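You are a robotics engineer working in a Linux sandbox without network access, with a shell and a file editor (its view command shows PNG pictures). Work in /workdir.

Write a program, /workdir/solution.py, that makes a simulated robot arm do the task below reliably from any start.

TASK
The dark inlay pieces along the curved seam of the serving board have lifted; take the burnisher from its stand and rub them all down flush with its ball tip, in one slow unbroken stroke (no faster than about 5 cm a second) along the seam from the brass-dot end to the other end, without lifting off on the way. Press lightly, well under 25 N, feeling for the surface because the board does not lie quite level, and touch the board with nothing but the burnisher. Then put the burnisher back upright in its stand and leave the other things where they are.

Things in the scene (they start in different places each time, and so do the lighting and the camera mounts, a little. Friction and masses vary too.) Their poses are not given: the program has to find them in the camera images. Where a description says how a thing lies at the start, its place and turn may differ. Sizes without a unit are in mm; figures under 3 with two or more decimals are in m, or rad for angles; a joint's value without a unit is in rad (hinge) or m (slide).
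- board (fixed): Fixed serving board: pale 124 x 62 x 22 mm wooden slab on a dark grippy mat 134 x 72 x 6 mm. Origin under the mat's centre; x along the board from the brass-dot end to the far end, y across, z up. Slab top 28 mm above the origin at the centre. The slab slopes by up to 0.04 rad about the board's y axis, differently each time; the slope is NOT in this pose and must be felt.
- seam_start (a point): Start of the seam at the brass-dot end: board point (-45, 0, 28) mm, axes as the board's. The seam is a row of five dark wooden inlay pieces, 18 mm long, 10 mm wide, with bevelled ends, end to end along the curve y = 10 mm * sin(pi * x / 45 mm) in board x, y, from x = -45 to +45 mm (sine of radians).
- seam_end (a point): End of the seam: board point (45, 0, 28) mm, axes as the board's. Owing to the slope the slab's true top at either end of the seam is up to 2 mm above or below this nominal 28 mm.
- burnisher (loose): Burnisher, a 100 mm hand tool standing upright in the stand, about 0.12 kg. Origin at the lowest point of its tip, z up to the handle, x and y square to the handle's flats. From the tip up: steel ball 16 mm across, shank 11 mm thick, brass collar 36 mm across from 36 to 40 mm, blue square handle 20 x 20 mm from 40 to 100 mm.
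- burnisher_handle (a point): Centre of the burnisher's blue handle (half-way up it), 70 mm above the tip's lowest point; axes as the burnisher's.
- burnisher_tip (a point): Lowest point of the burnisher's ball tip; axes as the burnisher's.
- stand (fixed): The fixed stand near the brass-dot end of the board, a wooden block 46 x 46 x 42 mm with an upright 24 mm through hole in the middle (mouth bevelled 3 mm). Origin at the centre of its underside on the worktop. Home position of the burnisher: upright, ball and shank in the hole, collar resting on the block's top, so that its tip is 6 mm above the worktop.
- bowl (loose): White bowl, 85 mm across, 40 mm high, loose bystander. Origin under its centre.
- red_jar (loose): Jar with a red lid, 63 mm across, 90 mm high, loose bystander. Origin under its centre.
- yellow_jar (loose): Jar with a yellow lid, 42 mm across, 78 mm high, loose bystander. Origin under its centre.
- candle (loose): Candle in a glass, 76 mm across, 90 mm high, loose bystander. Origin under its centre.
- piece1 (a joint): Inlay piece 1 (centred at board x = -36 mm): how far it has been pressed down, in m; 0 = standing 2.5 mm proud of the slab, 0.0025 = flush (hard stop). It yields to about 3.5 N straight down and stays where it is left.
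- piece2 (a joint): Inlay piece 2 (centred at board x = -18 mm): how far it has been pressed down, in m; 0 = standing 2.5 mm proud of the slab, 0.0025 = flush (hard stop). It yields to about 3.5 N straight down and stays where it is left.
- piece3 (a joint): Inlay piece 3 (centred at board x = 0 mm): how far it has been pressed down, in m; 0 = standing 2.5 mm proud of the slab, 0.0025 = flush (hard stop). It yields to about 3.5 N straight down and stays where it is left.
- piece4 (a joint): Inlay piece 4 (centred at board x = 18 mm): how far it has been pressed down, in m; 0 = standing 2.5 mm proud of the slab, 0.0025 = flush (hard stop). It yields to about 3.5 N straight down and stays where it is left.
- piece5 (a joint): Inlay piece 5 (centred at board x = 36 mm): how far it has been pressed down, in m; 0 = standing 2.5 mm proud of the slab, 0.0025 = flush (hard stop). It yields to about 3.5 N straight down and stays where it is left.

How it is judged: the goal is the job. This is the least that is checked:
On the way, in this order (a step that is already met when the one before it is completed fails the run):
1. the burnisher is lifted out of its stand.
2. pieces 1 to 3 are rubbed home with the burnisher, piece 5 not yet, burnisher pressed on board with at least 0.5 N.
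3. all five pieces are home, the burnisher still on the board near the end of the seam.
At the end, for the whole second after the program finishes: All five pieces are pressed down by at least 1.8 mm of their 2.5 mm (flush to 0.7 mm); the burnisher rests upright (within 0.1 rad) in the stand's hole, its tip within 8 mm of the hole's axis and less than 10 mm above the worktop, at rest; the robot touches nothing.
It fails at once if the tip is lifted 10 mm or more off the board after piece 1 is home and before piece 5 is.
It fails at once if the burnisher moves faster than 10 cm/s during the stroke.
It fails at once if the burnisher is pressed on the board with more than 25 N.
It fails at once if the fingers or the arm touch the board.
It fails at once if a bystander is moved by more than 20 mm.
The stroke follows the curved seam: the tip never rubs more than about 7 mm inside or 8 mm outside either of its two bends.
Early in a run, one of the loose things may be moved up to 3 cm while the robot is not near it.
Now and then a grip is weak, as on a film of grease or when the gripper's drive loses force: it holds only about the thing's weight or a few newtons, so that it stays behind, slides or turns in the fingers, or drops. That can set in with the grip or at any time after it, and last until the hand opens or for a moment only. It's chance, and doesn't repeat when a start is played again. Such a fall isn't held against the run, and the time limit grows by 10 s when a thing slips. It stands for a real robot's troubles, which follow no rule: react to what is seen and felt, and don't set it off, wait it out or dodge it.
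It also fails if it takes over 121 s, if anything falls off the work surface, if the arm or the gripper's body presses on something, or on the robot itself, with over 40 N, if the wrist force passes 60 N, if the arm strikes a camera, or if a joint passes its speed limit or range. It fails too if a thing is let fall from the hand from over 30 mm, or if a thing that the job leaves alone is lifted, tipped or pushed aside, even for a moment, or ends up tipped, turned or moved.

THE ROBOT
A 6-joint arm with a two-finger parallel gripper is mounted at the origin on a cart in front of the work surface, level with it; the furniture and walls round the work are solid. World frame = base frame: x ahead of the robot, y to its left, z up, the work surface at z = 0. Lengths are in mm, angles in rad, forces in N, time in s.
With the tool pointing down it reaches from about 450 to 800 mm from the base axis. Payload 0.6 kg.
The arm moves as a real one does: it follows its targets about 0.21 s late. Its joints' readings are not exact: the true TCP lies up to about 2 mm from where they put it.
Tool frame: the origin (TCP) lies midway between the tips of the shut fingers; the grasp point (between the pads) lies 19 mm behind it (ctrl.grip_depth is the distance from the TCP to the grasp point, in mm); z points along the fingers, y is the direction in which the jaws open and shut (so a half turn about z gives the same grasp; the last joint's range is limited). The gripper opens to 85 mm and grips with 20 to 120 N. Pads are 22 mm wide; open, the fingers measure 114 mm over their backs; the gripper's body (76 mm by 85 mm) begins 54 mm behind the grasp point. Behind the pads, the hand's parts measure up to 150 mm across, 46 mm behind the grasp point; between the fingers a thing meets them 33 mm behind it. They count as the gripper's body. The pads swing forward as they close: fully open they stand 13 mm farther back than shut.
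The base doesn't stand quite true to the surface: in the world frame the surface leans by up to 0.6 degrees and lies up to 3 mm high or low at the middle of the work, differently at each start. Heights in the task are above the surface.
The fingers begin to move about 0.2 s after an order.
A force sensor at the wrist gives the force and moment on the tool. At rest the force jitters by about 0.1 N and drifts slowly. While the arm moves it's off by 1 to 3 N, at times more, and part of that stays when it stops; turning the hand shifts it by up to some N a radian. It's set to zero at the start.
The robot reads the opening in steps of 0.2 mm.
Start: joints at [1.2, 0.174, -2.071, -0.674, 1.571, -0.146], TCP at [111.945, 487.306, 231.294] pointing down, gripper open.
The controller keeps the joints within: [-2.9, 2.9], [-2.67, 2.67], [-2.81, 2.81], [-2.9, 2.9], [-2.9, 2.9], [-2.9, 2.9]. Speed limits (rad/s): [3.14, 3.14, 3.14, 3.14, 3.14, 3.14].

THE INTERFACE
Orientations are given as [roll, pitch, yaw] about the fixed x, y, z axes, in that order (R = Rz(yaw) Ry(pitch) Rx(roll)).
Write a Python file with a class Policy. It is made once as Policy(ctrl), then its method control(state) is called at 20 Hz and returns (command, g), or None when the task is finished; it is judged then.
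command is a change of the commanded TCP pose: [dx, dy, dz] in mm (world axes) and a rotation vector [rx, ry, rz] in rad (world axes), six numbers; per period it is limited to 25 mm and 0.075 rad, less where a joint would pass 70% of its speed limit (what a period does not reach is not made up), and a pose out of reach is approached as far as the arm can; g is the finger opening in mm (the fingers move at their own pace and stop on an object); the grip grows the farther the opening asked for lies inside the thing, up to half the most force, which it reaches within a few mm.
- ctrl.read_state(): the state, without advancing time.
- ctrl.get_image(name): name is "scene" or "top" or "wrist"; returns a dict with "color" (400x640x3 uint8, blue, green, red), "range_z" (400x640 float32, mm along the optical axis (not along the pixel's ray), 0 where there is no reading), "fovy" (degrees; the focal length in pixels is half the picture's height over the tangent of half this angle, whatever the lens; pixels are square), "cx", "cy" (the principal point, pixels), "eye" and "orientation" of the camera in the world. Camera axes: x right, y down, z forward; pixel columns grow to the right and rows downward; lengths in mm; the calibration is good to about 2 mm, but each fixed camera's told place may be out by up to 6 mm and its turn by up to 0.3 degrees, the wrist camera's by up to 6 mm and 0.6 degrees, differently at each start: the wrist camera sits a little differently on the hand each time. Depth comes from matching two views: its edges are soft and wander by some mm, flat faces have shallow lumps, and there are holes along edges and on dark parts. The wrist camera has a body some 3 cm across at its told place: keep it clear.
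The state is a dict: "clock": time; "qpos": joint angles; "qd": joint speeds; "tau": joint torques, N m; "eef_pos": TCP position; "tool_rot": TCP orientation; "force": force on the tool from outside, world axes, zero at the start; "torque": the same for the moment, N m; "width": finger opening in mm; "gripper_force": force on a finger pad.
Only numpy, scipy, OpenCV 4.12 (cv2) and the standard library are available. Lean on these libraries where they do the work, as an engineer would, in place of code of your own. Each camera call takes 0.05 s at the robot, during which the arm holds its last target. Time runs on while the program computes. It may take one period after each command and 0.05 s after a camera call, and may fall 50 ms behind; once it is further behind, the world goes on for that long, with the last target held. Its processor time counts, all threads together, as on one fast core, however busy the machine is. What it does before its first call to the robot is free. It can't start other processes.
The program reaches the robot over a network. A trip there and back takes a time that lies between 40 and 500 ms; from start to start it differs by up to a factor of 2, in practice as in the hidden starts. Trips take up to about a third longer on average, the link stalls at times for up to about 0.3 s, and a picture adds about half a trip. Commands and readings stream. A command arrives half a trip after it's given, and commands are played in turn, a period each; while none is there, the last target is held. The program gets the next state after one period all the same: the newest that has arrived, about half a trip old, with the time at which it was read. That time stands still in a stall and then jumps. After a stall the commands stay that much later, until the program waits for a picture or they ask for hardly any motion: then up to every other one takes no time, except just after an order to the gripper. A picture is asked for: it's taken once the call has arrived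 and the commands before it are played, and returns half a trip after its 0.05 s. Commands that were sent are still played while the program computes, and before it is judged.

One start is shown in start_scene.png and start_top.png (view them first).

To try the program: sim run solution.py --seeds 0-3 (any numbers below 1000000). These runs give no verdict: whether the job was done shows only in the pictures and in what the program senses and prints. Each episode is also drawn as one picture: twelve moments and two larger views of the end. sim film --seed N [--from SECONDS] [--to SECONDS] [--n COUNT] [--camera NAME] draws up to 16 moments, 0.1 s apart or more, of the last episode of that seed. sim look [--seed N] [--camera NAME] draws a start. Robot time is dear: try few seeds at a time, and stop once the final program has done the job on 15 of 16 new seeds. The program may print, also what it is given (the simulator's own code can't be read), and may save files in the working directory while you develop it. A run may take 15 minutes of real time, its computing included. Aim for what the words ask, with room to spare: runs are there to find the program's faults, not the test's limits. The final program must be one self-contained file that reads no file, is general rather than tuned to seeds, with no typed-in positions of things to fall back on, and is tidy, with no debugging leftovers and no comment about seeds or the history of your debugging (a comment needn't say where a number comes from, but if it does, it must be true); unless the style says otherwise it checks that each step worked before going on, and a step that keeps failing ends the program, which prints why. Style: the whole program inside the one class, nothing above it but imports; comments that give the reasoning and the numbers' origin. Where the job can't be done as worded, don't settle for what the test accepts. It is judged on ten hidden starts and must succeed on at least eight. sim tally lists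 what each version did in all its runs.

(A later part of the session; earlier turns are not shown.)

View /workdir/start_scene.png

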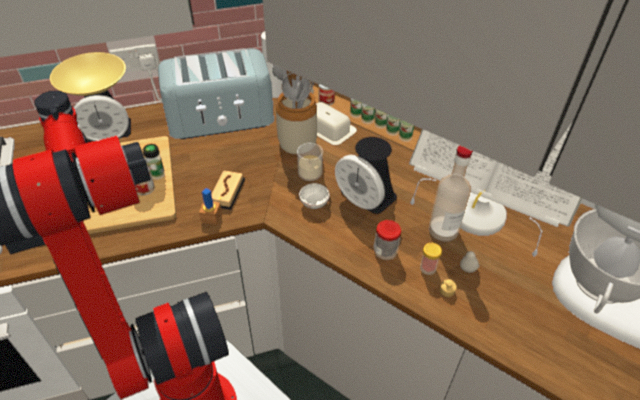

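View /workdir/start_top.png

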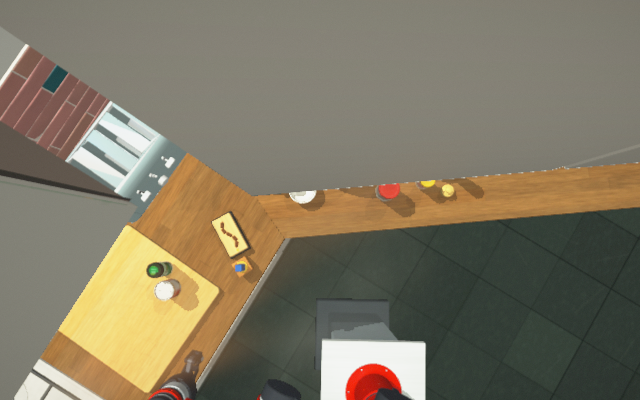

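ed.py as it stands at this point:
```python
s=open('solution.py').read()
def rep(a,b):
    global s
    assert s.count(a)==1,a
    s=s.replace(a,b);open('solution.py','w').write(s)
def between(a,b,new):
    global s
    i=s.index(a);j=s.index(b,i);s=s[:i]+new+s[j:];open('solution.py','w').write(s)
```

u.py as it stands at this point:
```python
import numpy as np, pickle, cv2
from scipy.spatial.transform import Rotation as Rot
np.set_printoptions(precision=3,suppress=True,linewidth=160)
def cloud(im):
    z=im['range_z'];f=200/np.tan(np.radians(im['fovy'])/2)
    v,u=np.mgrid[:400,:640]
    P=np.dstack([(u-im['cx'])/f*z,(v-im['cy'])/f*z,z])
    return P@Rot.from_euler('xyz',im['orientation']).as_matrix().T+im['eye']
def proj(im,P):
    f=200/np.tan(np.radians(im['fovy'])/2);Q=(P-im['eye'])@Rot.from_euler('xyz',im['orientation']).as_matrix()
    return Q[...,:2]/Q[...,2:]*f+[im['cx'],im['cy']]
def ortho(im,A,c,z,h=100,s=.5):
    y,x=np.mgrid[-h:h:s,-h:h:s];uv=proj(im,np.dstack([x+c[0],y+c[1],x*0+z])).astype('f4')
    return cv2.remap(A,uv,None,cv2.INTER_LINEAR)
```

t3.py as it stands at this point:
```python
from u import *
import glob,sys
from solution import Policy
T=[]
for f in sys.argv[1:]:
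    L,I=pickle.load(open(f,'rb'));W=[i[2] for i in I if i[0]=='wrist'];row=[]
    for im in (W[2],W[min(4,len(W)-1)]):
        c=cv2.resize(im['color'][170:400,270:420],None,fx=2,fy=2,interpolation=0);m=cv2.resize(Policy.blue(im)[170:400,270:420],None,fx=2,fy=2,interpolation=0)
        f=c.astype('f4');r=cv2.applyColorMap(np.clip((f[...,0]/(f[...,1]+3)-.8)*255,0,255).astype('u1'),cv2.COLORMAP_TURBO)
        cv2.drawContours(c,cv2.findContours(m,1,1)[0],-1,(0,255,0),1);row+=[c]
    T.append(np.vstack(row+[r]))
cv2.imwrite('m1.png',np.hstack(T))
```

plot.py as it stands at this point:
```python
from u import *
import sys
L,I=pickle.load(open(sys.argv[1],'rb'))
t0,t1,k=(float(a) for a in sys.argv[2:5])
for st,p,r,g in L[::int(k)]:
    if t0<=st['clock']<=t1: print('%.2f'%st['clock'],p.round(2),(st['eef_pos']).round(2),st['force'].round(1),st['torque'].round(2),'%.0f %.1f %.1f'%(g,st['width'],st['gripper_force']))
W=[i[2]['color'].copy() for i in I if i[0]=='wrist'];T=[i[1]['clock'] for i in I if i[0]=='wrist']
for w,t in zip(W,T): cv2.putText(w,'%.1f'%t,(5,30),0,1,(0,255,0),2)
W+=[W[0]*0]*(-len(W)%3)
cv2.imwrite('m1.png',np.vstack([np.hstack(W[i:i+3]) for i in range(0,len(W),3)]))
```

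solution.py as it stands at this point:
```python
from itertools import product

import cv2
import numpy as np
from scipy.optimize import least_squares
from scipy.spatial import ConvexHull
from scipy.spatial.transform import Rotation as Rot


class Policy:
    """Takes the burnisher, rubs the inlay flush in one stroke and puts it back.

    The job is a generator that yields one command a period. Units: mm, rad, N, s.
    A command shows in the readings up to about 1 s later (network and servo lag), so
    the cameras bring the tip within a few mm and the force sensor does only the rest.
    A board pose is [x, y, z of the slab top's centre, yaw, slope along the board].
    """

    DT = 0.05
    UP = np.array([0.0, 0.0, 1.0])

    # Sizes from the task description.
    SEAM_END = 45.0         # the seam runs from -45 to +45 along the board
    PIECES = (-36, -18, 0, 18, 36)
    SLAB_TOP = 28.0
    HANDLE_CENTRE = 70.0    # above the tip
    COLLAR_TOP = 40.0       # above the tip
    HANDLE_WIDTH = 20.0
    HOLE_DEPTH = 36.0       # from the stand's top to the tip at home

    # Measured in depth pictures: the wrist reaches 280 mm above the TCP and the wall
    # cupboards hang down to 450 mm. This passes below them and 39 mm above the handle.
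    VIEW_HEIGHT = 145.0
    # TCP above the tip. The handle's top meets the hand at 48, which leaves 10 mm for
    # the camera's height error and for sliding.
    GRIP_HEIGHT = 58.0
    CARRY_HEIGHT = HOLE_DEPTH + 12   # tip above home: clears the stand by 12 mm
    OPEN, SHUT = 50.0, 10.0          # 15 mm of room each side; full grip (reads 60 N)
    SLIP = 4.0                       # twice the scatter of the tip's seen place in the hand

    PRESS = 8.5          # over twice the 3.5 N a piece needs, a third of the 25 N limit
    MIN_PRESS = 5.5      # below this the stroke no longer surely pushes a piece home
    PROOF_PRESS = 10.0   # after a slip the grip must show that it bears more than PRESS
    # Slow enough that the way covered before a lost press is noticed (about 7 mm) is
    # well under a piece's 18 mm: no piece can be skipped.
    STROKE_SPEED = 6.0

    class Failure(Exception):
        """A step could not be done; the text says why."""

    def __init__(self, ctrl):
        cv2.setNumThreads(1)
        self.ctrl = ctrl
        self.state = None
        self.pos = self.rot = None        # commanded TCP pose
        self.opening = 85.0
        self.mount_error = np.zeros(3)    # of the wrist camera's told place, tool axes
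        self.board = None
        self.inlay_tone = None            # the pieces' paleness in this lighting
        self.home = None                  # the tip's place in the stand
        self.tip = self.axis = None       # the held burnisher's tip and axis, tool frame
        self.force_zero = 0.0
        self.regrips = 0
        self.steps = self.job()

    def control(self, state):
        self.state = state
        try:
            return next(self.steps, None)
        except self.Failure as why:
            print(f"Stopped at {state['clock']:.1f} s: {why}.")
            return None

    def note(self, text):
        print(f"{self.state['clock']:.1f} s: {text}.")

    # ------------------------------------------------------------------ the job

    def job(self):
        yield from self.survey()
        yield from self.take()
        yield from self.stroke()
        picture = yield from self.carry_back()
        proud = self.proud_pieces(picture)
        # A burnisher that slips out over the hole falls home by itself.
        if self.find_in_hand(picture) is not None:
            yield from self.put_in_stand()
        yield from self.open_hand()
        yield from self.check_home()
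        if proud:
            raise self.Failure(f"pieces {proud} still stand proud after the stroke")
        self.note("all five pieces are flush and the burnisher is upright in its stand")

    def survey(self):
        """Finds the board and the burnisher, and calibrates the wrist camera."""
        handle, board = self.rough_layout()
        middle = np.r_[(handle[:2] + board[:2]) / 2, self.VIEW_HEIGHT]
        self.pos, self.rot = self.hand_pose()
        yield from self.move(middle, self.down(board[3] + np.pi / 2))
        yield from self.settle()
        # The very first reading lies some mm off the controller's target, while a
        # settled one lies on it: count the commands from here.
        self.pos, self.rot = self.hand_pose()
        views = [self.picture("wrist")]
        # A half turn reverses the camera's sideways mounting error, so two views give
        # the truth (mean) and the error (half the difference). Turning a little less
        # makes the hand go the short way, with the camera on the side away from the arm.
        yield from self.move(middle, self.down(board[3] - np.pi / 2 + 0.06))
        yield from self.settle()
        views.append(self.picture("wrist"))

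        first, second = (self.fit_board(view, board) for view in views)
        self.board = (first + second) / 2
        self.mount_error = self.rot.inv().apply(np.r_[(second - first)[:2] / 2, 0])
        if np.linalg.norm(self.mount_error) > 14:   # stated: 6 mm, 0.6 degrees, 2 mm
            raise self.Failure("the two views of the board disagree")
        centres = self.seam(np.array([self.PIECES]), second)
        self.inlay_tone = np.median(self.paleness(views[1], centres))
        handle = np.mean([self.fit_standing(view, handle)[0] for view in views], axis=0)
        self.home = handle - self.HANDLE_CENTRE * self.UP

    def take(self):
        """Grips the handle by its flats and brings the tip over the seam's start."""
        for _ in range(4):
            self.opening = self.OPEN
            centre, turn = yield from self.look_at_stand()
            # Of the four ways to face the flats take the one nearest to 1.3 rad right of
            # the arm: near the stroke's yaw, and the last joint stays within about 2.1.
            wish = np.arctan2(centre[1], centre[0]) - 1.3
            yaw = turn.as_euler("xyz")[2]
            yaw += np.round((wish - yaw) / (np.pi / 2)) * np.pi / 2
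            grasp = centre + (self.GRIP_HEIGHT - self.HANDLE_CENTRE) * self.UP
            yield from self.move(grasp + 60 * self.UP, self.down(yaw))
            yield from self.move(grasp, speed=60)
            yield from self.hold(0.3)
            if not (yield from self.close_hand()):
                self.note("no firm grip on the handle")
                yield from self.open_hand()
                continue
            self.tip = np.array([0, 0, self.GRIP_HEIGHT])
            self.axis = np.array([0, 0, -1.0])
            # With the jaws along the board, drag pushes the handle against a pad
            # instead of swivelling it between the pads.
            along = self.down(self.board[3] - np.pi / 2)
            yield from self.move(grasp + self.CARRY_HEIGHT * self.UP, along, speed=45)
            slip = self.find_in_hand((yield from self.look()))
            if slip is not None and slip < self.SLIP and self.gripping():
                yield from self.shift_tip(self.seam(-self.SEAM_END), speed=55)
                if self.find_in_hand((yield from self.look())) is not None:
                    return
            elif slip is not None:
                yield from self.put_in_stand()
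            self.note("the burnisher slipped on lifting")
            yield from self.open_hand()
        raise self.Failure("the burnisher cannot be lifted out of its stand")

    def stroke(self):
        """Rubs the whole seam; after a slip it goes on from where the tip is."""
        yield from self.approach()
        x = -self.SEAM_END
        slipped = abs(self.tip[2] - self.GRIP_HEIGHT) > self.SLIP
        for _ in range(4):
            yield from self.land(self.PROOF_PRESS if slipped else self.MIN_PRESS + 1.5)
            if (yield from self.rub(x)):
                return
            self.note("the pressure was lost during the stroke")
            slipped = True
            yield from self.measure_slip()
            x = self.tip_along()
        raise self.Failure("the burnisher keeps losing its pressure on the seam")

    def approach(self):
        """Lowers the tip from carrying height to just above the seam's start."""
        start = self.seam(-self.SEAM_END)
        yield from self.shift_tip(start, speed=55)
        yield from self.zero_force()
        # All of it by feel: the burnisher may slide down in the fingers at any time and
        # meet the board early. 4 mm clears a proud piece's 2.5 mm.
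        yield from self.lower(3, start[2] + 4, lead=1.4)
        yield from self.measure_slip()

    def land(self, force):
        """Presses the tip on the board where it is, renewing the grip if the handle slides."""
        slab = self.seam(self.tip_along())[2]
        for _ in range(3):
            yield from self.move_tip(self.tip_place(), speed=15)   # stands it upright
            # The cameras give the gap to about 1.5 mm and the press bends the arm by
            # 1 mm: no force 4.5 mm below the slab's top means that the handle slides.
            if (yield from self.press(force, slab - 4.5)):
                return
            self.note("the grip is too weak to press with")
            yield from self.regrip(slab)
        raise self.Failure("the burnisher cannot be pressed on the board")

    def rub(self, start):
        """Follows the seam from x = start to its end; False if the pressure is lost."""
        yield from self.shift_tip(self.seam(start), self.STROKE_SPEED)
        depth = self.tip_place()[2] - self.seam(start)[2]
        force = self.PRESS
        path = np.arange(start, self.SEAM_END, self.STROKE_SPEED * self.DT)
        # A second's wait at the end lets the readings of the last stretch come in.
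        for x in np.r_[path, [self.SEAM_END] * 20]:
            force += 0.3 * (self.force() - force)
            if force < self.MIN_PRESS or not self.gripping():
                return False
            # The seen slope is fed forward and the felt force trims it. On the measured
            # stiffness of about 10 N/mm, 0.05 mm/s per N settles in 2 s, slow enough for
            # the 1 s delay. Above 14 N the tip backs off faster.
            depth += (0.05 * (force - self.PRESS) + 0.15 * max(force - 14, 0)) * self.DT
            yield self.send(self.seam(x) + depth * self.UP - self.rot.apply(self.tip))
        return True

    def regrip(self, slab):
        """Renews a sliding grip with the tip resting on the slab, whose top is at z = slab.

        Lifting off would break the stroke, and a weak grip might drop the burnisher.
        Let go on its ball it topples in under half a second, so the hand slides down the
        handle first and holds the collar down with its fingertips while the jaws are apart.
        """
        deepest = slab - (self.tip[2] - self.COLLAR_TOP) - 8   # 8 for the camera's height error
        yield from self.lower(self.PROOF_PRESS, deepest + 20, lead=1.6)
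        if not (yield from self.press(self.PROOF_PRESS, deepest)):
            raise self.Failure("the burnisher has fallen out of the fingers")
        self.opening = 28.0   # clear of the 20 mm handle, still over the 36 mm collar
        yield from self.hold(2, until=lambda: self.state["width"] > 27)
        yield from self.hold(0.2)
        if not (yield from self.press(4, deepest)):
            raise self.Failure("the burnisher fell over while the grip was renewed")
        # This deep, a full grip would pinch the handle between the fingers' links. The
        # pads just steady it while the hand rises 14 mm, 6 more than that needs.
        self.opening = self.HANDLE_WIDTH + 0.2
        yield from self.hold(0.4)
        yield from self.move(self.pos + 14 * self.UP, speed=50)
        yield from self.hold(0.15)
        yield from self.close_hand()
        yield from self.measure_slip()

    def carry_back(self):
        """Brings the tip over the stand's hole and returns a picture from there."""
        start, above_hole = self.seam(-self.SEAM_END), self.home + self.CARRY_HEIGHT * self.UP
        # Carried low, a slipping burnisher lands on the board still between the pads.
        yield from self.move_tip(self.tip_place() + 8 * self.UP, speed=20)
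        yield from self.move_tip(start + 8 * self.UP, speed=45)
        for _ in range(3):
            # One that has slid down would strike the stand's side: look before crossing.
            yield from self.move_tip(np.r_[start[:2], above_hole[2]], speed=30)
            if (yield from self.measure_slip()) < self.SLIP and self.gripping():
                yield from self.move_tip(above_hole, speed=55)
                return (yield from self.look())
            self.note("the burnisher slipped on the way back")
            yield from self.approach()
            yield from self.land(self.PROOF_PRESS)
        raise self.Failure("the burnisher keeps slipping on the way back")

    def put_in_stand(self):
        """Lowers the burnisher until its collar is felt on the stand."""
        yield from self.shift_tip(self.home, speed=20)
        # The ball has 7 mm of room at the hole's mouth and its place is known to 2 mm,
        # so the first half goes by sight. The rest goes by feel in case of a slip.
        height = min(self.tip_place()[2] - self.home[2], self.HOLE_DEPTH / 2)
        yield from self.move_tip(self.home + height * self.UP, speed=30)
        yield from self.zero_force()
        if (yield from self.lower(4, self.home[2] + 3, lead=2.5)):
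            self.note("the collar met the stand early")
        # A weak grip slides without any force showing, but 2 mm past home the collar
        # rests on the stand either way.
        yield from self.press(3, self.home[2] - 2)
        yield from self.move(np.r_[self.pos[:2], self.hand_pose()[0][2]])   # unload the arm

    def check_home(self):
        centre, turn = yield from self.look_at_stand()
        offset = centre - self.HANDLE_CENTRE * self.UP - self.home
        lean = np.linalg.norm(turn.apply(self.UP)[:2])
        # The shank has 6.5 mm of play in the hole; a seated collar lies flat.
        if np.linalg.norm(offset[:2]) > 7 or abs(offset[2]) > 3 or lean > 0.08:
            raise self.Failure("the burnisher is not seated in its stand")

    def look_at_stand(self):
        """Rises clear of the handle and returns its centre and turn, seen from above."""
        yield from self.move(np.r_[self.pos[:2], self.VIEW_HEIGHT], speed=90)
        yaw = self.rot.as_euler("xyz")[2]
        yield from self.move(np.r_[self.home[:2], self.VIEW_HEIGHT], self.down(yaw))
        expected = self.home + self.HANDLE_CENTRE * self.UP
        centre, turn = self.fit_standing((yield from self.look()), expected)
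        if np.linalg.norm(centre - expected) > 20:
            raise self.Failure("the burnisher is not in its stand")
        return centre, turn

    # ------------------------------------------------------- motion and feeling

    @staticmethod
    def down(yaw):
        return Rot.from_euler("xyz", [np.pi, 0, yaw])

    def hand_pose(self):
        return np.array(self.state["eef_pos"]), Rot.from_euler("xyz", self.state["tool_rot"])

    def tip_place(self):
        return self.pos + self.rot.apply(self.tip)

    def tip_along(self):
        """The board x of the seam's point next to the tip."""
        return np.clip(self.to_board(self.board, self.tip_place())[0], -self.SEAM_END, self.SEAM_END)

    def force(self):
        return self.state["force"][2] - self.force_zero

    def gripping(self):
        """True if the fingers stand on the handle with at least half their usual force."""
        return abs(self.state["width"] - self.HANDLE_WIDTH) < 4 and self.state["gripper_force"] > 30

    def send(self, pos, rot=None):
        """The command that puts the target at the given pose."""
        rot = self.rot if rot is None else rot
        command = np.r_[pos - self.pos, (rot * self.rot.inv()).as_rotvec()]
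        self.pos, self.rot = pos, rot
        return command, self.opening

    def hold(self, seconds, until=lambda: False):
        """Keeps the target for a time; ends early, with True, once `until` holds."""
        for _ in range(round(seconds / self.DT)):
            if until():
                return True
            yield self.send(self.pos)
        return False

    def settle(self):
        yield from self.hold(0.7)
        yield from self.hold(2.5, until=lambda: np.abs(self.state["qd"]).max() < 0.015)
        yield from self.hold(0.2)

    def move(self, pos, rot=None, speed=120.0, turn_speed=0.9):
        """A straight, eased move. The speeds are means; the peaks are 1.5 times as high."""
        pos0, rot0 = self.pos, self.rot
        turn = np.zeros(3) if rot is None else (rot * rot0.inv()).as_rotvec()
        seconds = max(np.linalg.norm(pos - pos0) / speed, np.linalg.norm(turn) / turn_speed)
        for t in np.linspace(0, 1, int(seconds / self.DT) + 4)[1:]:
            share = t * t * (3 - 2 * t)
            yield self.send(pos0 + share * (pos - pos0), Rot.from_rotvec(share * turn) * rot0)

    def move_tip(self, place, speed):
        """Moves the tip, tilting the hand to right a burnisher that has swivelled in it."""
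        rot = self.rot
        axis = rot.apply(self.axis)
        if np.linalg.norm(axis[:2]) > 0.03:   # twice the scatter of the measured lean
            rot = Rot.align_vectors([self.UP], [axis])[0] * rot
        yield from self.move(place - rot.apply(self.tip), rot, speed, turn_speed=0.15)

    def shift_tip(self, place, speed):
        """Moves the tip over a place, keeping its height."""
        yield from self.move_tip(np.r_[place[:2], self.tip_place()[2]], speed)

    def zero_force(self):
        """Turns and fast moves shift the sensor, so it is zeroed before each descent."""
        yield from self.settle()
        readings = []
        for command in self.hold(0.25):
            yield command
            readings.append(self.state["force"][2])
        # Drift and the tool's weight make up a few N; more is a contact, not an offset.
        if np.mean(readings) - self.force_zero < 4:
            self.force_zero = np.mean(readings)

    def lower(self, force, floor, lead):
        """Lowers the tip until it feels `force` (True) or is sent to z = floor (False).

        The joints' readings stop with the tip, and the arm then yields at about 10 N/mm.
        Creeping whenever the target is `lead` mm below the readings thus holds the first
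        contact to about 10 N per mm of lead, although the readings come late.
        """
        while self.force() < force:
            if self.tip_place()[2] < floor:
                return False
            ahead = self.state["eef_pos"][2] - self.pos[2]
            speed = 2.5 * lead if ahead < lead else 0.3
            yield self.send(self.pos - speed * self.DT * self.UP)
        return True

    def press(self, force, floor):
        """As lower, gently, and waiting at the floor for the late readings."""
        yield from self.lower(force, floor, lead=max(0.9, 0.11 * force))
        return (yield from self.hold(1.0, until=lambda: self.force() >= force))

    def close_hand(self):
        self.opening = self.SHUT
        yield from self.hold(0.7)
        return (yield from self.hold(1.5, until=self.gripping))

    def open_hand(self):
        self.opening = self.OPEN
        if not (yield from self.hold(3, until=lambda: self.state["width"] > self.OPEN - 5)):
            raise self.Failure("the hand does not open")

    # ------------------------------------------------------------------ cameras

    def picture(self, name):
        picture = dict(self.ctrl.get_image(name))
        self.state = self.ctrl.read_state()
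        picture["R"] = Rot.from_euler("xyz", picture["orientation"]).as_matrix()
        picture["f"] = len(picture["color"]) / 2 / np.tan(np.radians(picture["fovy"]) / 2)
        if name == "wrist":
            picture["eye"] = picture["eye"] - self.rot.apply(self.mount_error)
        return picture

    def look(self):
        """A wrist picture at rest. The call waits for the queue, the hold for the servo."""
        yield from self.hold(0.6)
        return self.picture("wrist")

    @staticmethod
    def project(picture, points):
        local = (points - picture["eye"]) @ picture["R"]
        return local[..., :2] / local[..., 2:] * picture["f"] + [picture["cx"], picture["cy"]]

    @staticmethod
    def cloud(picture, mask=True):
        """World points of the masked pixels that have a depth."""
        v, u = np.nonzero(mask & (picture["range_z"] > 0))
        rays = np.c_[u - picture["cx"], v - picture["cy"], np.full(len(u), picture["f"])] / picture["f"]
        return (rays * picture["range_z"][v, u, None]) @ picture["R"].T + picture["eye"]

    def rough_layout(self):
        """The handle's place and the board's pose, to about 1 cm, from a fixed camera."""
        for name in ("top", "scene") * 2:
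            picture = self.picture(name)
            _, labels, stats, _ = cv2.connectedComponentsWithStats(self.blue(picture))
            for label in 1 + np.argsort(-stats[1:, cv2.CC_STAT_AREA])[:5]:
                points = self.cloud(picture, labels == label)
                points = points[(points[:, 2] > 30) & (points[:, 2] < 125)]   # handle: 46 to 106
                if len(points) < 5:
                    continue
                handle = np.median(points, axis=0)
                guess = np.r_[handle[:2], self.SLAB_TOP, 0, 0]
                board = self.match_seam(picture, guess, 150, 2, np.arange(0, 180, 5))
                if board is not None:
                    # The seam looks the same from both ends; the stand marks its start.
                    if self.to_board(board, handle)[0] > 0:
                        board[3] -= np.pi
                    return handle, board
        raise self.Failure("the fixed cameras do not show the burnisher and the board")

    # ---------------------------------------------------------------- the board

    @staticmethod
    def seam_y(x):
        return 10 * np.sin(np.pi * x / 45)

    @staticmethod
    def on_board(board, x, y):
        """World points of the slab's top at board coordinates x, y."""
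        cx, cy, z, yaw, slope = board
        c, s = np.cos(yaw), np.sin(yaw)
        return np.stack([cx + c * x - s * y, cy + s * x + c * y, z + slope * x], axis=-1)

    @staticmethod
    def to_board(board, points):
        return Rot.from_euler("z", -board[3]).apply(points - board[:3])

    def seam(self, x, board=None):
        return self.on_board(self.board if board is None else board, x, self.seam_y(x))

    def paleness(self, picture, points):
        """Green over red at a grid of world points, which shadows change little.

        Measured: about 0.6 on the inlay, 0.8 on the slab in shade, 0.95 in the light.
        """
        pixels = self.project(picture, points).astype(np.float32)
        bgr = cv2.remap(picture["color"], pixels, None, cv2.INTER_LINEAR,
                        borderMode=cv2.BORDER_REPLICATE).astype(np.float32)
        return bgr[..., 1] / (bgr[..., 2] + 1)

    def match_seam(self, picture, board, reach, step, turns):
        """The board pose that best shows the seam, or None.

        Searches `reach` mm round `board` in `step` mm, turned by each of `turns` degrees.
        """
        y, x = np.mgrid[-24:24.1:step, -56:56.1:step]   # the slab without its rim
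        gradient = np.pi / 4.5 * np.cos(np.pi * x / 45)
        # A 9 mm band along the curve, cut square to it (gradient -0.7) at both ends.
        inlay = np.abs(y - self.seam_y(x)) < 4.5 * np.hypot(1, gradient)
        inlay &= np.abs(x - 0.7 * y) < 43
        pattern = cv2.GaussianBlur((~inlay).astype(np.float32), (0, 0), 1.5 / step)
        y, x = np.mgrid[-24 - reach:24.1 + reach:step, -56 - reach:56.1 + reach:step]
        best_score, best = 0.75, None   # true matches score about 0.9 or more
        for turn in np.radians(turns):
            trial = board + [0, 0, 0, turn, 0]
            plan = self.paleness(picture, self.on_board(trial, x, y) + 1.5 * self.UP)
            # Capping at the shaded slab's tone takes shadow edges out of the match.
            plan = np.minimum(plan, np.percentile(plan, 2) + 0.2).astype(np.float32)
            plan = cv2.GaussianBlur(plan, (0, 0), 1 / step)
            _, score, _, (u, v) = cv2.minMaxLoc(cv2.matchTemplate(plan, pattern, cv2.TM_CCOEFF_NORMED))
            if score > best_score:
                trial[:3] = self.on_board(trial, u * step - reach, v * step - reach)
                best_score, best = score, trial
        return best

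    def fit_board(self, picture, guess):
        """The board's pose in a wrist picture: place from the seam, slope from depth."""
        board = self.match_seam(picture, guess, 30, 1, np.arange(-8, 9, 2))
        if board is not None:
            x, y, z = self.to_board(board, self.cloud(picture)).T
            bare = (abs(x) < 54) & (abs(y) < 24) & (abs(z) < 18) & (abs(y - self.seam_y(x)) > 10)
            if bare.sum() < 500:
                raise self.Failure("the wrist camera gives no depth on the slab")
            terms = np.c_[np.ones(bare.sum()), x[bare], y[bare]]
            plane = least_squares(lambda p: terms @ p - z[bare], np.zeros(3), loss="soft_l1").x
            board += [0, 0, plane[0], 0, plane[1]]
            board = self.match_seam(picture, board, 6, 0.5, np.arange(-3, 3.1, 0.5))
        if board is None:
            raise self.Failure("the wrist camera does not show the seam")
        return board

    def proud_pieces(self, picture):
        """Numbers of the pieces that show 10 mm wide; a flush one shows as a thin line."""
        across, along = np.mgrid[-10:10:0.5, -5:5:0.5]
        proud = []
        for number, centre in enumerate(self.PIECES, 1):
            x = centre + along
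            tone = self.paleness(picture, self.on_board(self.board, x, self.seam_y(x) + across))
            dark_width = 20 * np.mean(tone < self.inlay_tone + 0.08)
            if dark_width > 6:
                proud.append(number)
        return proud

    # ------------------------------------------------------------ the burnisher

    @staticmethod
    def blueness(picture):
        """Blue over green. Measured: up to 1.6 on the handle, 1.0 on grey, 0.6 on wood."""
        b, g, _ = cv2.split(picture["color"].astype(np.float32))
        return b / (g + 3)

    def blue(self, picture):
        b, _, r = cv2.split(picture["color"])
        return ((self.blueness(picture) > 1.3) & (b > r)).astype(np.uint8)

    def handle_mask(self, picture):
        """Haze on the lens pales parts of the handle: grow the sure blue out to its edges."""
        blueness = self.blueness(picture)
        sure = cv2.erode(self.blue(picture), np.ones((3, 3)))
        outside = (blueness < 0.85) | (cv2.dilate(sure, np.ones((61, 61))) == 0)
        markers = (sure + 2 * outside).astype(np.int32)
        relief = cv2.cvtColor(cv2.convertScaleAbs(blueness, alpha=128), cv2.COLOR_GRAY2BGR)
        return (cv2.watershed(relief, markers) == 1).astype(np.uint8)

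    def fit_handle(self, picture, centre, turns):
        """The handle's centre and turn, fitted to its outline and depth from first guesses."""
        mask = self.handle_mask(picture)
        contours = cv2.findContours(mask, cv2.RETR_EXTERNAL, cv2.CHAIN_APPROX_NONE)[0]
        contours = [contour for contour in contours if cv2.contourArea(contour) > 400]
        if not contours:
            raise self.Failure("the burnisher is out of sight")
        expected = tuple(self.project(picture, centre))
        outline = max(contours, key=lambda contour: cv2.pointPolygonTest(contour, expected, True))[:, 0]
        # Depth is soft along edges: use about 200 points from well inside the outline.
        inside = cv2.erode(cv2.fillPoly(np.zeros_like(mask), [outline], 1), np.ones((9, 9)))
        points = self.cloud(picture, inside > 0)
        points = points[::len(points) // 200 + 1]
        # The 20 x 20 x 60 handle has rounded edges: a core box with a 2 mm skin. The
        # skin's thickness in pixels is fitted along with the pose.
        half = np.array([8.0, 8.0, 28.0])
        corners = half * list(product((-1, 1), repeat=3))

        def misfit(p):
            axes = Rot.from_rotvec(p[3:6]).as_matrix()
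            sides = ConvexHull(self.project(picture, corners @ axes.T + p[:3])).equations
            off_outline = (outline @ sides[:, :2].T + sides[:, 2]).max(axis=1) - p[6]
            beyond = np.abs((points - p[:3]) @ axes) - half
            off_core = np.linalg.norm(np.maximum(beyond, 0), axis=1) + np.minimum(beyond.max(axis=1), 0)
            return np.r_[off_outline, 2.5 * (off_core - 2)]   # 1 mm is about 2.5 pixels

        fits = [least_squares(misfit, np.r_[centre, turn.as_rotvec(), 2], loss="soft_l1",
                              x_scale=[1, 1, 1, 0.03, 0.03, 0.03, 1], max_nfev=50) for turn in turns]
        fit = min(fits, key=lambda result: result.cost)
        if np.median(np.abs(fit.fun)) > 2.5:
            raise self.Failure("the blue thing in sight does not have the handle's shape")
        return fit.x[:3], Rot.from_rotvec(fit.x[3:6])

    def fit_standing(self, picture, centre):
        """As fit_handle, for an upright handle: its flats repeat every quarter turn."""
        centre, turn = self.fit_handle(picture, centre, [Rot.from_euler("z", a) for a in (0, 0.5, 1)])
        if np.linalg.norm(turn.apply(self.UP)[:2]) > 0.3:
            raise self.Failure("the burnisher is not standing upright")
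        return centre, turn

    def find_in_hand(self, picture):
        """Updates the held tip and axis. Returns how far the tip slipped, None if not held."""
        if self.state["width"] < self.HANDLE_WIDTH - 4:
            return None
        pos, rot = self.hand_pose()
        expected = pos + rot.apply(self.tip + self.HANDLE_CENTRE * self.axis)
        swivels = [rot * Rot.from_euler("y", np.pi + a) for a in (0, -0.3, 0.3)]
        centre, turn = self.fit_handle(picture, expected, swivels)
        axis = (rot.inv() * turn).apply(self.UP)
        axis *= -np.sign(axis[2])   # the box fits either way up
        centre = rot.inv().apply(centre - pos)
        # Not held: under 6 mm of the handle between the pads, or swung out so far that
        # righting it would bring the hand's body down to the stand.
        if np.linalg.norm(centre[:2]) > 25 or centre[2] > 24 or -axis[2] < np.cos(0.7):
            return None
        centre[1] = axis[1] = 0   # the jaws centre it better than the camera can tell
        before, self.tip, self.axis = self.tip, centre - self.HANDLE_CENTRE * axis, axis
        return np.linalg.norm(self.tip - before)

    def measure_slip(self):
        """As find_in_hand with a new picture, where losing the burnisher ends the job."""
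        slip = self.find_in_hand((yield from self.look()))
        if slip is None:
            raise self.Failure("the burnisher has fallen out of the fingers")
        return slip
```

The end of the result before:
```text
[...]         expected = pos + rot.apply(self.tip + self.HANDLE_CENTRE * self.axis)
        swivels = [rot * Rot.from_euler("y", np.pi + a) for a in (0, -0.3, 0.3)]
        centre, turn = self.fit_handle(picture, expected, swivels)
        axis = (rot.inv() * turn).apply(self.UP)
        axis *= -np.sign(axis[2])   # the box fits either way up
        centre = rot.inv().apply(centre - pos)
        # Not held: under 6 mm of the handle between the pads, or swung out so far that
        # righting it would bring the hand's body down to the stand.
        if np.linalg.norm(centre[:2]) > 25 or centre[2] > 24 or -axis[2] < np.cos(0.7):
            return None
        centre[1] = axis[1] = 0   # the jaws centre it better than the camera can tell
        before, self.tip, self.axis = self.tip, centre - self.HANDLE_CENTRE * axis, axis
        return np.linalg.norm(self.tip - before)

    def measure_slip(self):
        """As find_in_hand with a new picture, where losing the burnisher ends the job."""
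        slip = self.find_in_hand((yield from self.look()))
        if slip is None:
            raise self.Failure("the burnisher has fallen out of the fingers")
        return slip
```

```bash
cd /workdir; python3 - <<'E'
from ed import *
rep("        self.regrips = 0\n","")
rep("""the cameras bring the tip within a few mm and the force sensor does only the rest.""","""every move that may end in a contact is slow and paced by those readings.""")
rep("""        self.opening = 28.0 ""","""        pos, rot = self.hand_pose()
        if (pos + rot.apply(self.tip))[2] > slab - 5.5:
            return   # it has hardly slid: the grip holds after all, and the collar is not held
        self.opening = 28.0 """)
rep("while the hand rises 14 mm, 6 more than that needs.","while the hand rises 14 mm; the links are clear after 8.")
E
python3 -c "
from u import *
import glob,solution
class C:
    def get_image(s,n): return s.im
    def read_state(s): return s.st
for f in sorted(glob.glob('d/r*.pkl')):
    L,I=pickle.load(open(f,'rb'))
    if len(I)<9: continue
    c=C();p=solution.Policy(c)
    def pic(i):
        n,c.st,c.im,pos,rv,p.mount_error=I[i];p.rot=None if rv is None else Rot.from_rotvec(rv);return p.picture(n)
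    pic(0);h,b=p.rough_layout();v=[pic(1),pic(2)];a,b=(p.fit_board(k,b) for k in v);p.board=(a+b)/2
    p.inlay_tone=np.median(p.paleness(v[1],p.seam(np.array([p.PIECES]),b)))
    print(f,p.proud_pieces(pic(4)),p.proud_pieces(pic(-2)))
"; sim run solution.py --seeds 100-107
```

```text
d/r1195.pkl [1, 2, 3, 4, 5] []
d/r2661.pkl [1, 2, 3, 4, 5] []
d/r2721.pkl [1, 2, 3, 4, 5] []
d/r3809.pkl [1, 2, 3, 4, 5] []
d/r6157.pkl [1, 2, 3, 4, 5] []
d/r6812.pkl [1, 2, 3, 4, 5] []
d/r7225.pkl [1, 2, 3, 4, 5] [1, 4, 5]
d/r9239.pkl [1, 2, 3, 4, 5] []
d/r9952.pkl [1, 2, 3, 4, 5] []
seed 100: ran (76.83 s, 0.42 s of it while the program computed)
  peaks (forces smoothed over 0.04 s; joint_speed as a share of its limit): {'wrist_N': 9.44, 'joint_speed': 0.41}
  printed:
    75.3 s: all five pieces are flush and the burnisher is upright in its stand.
seed 101: ran (77.78 s, 0.35 s of it while the program computed)
  peaks (forces smoothed over 0.04 s; joint_speed as a share of its limit): {'wrist_N': 10.04, 'joint_speed': 0.41}
  printed:
    76.2 s: all five pieces are flush and the burnisher is upright in its stand.
seed 102: ran (76.18 s, 0.46 s of it while the program computed)
  peaks (forces smoothed over 0.04 s; joint_speed as a share of its limit): {'wrist_N': 10.77, 'joint_speed': 0.41}
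  printed:
    74.6 s: all five pieces are flush and the burnisher is upright in its stand.
seed 103: stopped at 121.01 s: out of time (121.01 s, 0.45 s of it while the program computed)
  peaks (forces smoothed over 0.04 s; joint_speed as a share of its limit): {'wrist_N': 10.29, 'joint_speed': 0.41}
  printed:
    67.0 s: the burnisher slipped on the way back.
    101.7 s: the burnisher slipped on the way back.
seed 104: ran (77.68 s, 0.45 s of it while the program computed)
  peaks (forces smoothed over 0.04 s; joint_speed as a share of its limit): {'wrist_N': 10.1, 'joint_speed': 0.41}
  printed:
    76.1 s: all five pieces are flush and the burnisher is upright in its stand.
seed 105: ran (80.91 s, 0.38 s of it while the program computed)
  peaks (forces smoothed over 0.04 s; joint_speed as a share of its limit): {'wrist_N': 10.19, 'joint_speed': 0.41}
  printed:
    79.4 s: all five pieces are flush and the burnisher is upright in its stand.
seed 106: stopped at 121.01 s: out of time (121.01 s, 0.48 s of it while the program computed)
  peaks (forces smoothed over 0.04 s; joint_speed as a share of its limit): {'wrist_N': 9.09, 'joint_speed': 0.41}
  printed:
    68.8 s: the burnisher slipped on the way back.
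    98.0 s: the grip is too weak to press with.
    102.2 s: the burnisher slipped on the way back.
seed 107: ran (73.81 s, 0.38 s of it while the program computed)
  peaks (forces smoothed over 0.04 s; joint_speed as a share of its limit): {'wrist_N': 10.8, 'joint_speed': 0.41}
  printed:
    72.3 s: all five pieces are flush and the burnisher is upright in its stand.
seed 100 drawn, picture: /workdir/pics/film_33_100.png
seed 101 drawn, picture: /workdir/pics/film_33_101.png
seed 102 drawn, picture: /workdir/pics/film_33_102.png
seed 103 drawn, picture: /workdir/pics/film_33_103.png
seed 104 drawn, picture: /workdir/pics/film_33_104.png
seed 105 drawn, picture: /workdir/pics/film_33_105.png
seed 106 drawn, picture: /workdir/pics/film_33_106.png
seed 107 drawn, picture: /workdir/pics/film_33_107.png
8 run
```

```bash
cd /workdir; sed -i "s/^            r = super().control(st)/            r = super().control(st) if st['clock'] < STOP else None/" harness.txt; (cat solution.py harness.txt; echo STOP=75) > dbg.py; sim run dbg.py --seeds 103,106;  python3 t3.py $(ls -t d/r*.pkl|head -2); cp m1.png m2.png; python3 plot.py $(ls -t d/r*.pkl|head -1) 20 50 12
```

View /workdir/m1.png

```text
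seed 103: ran (76.84 s, 0.45 s of it while the program computed)
  peaks (forces smoothed over 0.04 s; joint_speed as a share of its limit): {'wrist_N': 11.14, 'joint_speed': 0.41}
  printed:
       board [485.04  436.313  27.312   0.541  -0.032] home [-102.7      0.425  -11.249] mount [-2.922  2.543  0.   ] tone 0.71
       stand [  1.096  -8.842 -11.652] [-0.011  0.008]
       hand 20.6 [ 0.  0. 58.] [0. 0.] moved None
    20.6 s: the burnisher slipped on lifting.
       stand [ -2.837  -8.787 -11.554] [-0.026  0.013]
       hand 29.0 [-0.172  0.    58.357] [-0.005  0.   ] moved 0.4
       hand 31.7 [-1.488  0.    58.127] [0.011 0.   ] moved 1.3
       hand 44.5 [-4.253  0.    57.962] [0.041 0.   ] moved 2.8
       rub F [ 6.661  8.434 11.669] depth -1.40 -1.42
       hand 72.0 [-14.16    0.     57.023] [0.149 0.   ] moved 10.0
    72.0 s: the burnisher slipped on the way back.
    saved d/r2257.pkl
seed 106: ran (76.93 s, 0.38 s of it while the program computed)
  peaks (forces smoothed over 0.04 s; joint_speed as a share of its limit): {'wrist_N': 9.26, 'joint_speed': 0.41}
  printed:
       board [443.914 487.994  32.049   0.524  -0.025] home [-107.055   -2.796  -23.248] mount [ 0.514 -0.22  -0.   ] tone 0.63
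       stand [ 0.193 -0.104  0.201] [-0.033  0.015]
       hand 19.1 [ 0.656  0.    58.252] [-0.021  0.   ] moved 0.7
       hand 21.8 [-2.094  0.    57.937] [0.01 0.  ] moved 2.8
       hand 34.6 [-21.792   0.     55.163] [0.226 0.   ] moved 19.9
       rub F [ 6.499  8.699 10.712] depth -2.85 -2.73
       hand 68.6 [ 0.293  0.    58.163] [-0.017  0.   ] moved 22.3
    68.6 s: the burnisher slipped on the way back.
    saved d/r413.pkl
seed 103 drawn, picture: /workdir/pics/film_35_103.png
seed 106 drawn, picture: /workdir/pics/film_35_106.png
2 run
20.88 [397.89 374.94 110.41] [398.05 374.82 110.35] [-2.5 -0.8 -0.4] [-0.03  0.08 -0.06] 50 10.1 0.0
21.52 [397.89 374.94 111.38] [398.06 374.83 110.36] [-2.6 -0.6 -0.3] [-0.04  0.08 -0.05] 50 48.2 0.0
22.16 [396.96 382.4  145.  ] [397.99 374.77 110.36] [-2.7 -0.8 -0.4] [-0.03  0.1  -0.06] 50 49.9 0.0
22.72 [396.79 383.78 145.  ] [398.66 375.35 142.84] [-2.6 -0.8  0. ] [-0.04  0.1  -0.06] 50 49.9 0.0
24.15 [393.95 375.   117.7 ] [396.96 383.68 144.95] [-2.4 -0.5 -0.5] [-0.01  0.1  -0.06] 50 49.9 0.0
24.78 [393.95 375.    75.8 ] [394.57 375.54 121.21] [-3.3 -0.3  0.3] [-0.01  0.11 -0.06] 50 49.9 0.0
25.38 [393.95 375.    62.51] [394.23 374.97  83.19] [-2.5 -0.4  0.9] [-0.01  0.1  -0.07] 50 49.9 0.0
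25.96 [393.95 375.    62.51] [394.31 375.03  63.04] [-2.6 -0.2 -0.1] [-0.02  0.11 -0.06] 10 49.9 0.0
26.50 [393.95 375.    64.57] [394.32 375.06  62.74] [-2.4  0.  -0.7] [ 0.    0.09 -0.07] 10 19.4 61.4
27.18 [393.95 375.    95.32] [394.32 375.03  62.73] [-2.2  0.   0.2] [ 0.07 -0.01 -0.07] 10 19.4 61.5
27.74 [393.95 375.   110.51] [393.73 374.55  84.97] [-2.  -0.4 -2.9] [-0.03  0.06 -0.05] 10 19.4 61.3
29.14 [395.89 376.4  110.51] [394.14 374.88 110.44] [-2.5 -0.7 -1.9] [-0.03  0.09 -0.04] 10 19.4 61.3
29.74 [426.28 398.34 110.51] [394.8  375.41 110.94] [-2.4 -0.9 -1.3] [-0.04  0.13 -0.07] 10 19.4 61.3
30.33 [446.56 412.99 110.51] [418.87 392.78 110.35] [-2.6 -0.  -1.4] [-0.01  0.05 -0.07] 10 19.4 61.3
30.92 [446.73 412.7  110.51] [441.67 409.33 110.23] [-2.2 -0.9 -2.1] [ 0.    0.07 -0.06] 10 19.4 61.3
32.33 [447.23 411.86 110.51] [446.74 412.86 110.46] [-2.4 -0.  -1.6] [-0.02  0.1  -0.06] 10 19.4 61.3
32.83 [447.23 411.86 110.51] [447.45 411.81 110.29] [-2.5 -0.1 -1.9] [-0.02  0.08 -0.06] 10 19.4 61.3
33.48 [447.23 411.86 108.74] [447.32 411.71 110.19] [-2.8 -0.3 -1.9] [-0.02  0.1  -0.05] 10 19.4 61.3
34.10 [447.23 411.86 108.4 ] [447.48 411.83 109.65] [-2.5 -0.2 -1.6] [-0.03  0.11 -0.06] 10 19.4 61.3
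34.70 [447.23 411.86 107.1 ] [447.41 411.77 108.59] [-2.5 -0.5 -1.5] [-0.03  0.1  -0.07] 10 19.4 61.3
35.32 [447.23 411.86 105.64] [447.44 411.71 107.14] [-2.6 -0.5 -1.8] [-0.03  0.09 -0.06] 10 19.4 61.3
35.89 [447.23 411.86 104.34] [447.43 411.71 105.89] [-2.7 -0.6 -1.8] [-0.03  0.1  -0.06] 10 19.4 61.3
36.48 [447.23 411.86 103.52] [447.43 411.74 104.94] [-2.7 -0.3 -1.8] [-0.01  0.1  -0.06] 10 19.4 61.3
37.06 [447.23 411.86 102.54] [447.45 411.75 104.04] [-2.8 -0.4 -1.9] [-0.02  0.1  -0.08] 10 19.4 61.3
37.59 [447.23 411.86 101.08] [447.42 411.73 102.63] [-2.6 -0.3 -1.7] [-0.02  0.1  -0.05] 10 19.4 61.3
38.32 [447.23 411.86  99.78] [447.42 411.72 101.31] [-2.6 -0.3 -1.6] [-0.02  0.1  -0.07] 10 19.4 61.3
38.93 [447.23 411.86  98.96] [447.45 411.75 100.45] [-2.7 -0.1 -1.5] [-0.    0.11 -0.07] 10 19.4 61.3
39.47 [447.23 411.86  97.66] [447.43 411.75  99.19] [-2.4 -0.5 -1.5] [-0.03  0.09 -0.07] 10 19.4 61.3
40.05 [447.23 411.86  96.52] [447.38 411.8   97.98] [-2.5 -0.1 -1.8] [-0.01  0.1  -0.06] 10 19.4 61.3
40.72 [447.23 411.86  95.06] [447.36 411.78  96.64] [-2.7 -0.3 -1.6] [-0.03  0.09 -0.07] 10 19.4 61.3
41.29 [447.23 411.86  94.08] [447.38 411.77  95.51] [-2.4 -0.4 -1.8] [-0.02  0.09 -0.07] 10 19.4 61.3
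41.93 [447.23 411.86  93.1 ] [447.4  411.78  94.56] [-2.4 -0.1 -1.9] [-0.01  0.1  -0.06] 10 19.4 61.3
42.52 [447.23 411.86  91.96] [447.41 411.8   93.46] [-2.6 -0.3 -1.9] [-0.01  0.09 -0.07] 10 19.4 61.3
43.13 [447.23 411.86  90.85] [447.37 411.76  92.01] [-2.4 -0.4 -1.8] [-0.01  0.09 -0.07] 10 19.4 61.3
44.58 [447.04 412.18  90.87] [447.39 411.78  90.82] [-2.4 -0.4 -1.6] [-0.01  0.08 -0.07] 10 19.4 61.3
45.23 [446.01 413.9   90.3 ] [447.4  411.76  90.81] [-2.5 -0.3 -1.8] [-0.01  0.11 -0.05] 10 19.4 61.3
45.77 [446.01 413.9   89.64] [446.12 413.77  90.78] [-2.2  0.  -2.1] [ 0.04  0.1  -0.06] 10 19.4 61.2
46.46 [446.01 413.9   88.68] [446.17 413.78  89.64] [-2.5 -0.1 -1.9] [ 0.03  0.11 -0.06] 10 19.4 61.2
47.00 [446.01 413.9   88.01] [446.3  413.89  89.  ] [-2.5 -0.2 -1.9] [ 0.04  0.1  -0.06] 10 19.4 61.2
47.56 [446.01 413.9   87.73] [446.36 413.93  88.72] [-2.4 -0.1 -2.1] [ 0.03  0.11 -0.06] 10 19.4 61.2
48.27 [446.01 413.9   86.77] [446.19 413.8   87.76] [-2.4 -0.3 -1.9] [ 0.02  0.09 -0.07] 10 19.4 61.2
48.82 [446.01 413.9   86.3 ] [446.27 413.92  87.26] [-3.4 -1.  -0.1] [-0.14  0.35 -0.08] 10 19.4 61.5
49.48 [446.01 413.9   85.73] [446.29 414.01  86.61] [-4.  -0.8  1.9] [-0.12  0.41 -0.08] 10 19.4 61.7
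49.99 [446.01 413.9   85.45] [446.31 414.06  86.43] [-4.9 -1.5  4.8] [-0.31  0.67 -0.09] 10 19.4 62.0
Traceback (most recent call last):
  File "/workdir/t3.py", line 8, in <module>
    c=cv2.resize(im['color'][170:400,270:420],None,fx=2,fy=2,interpolation=0);m=cv2.resize(Policy.blue(im)[170:400,270:420],None,fx=2,fy=2,interpolation=0)
                                                                                           ~~~~~~~~~~~^^^^
TypeError: Policy.blue() missing 1 required positional argument: 'picture'
```

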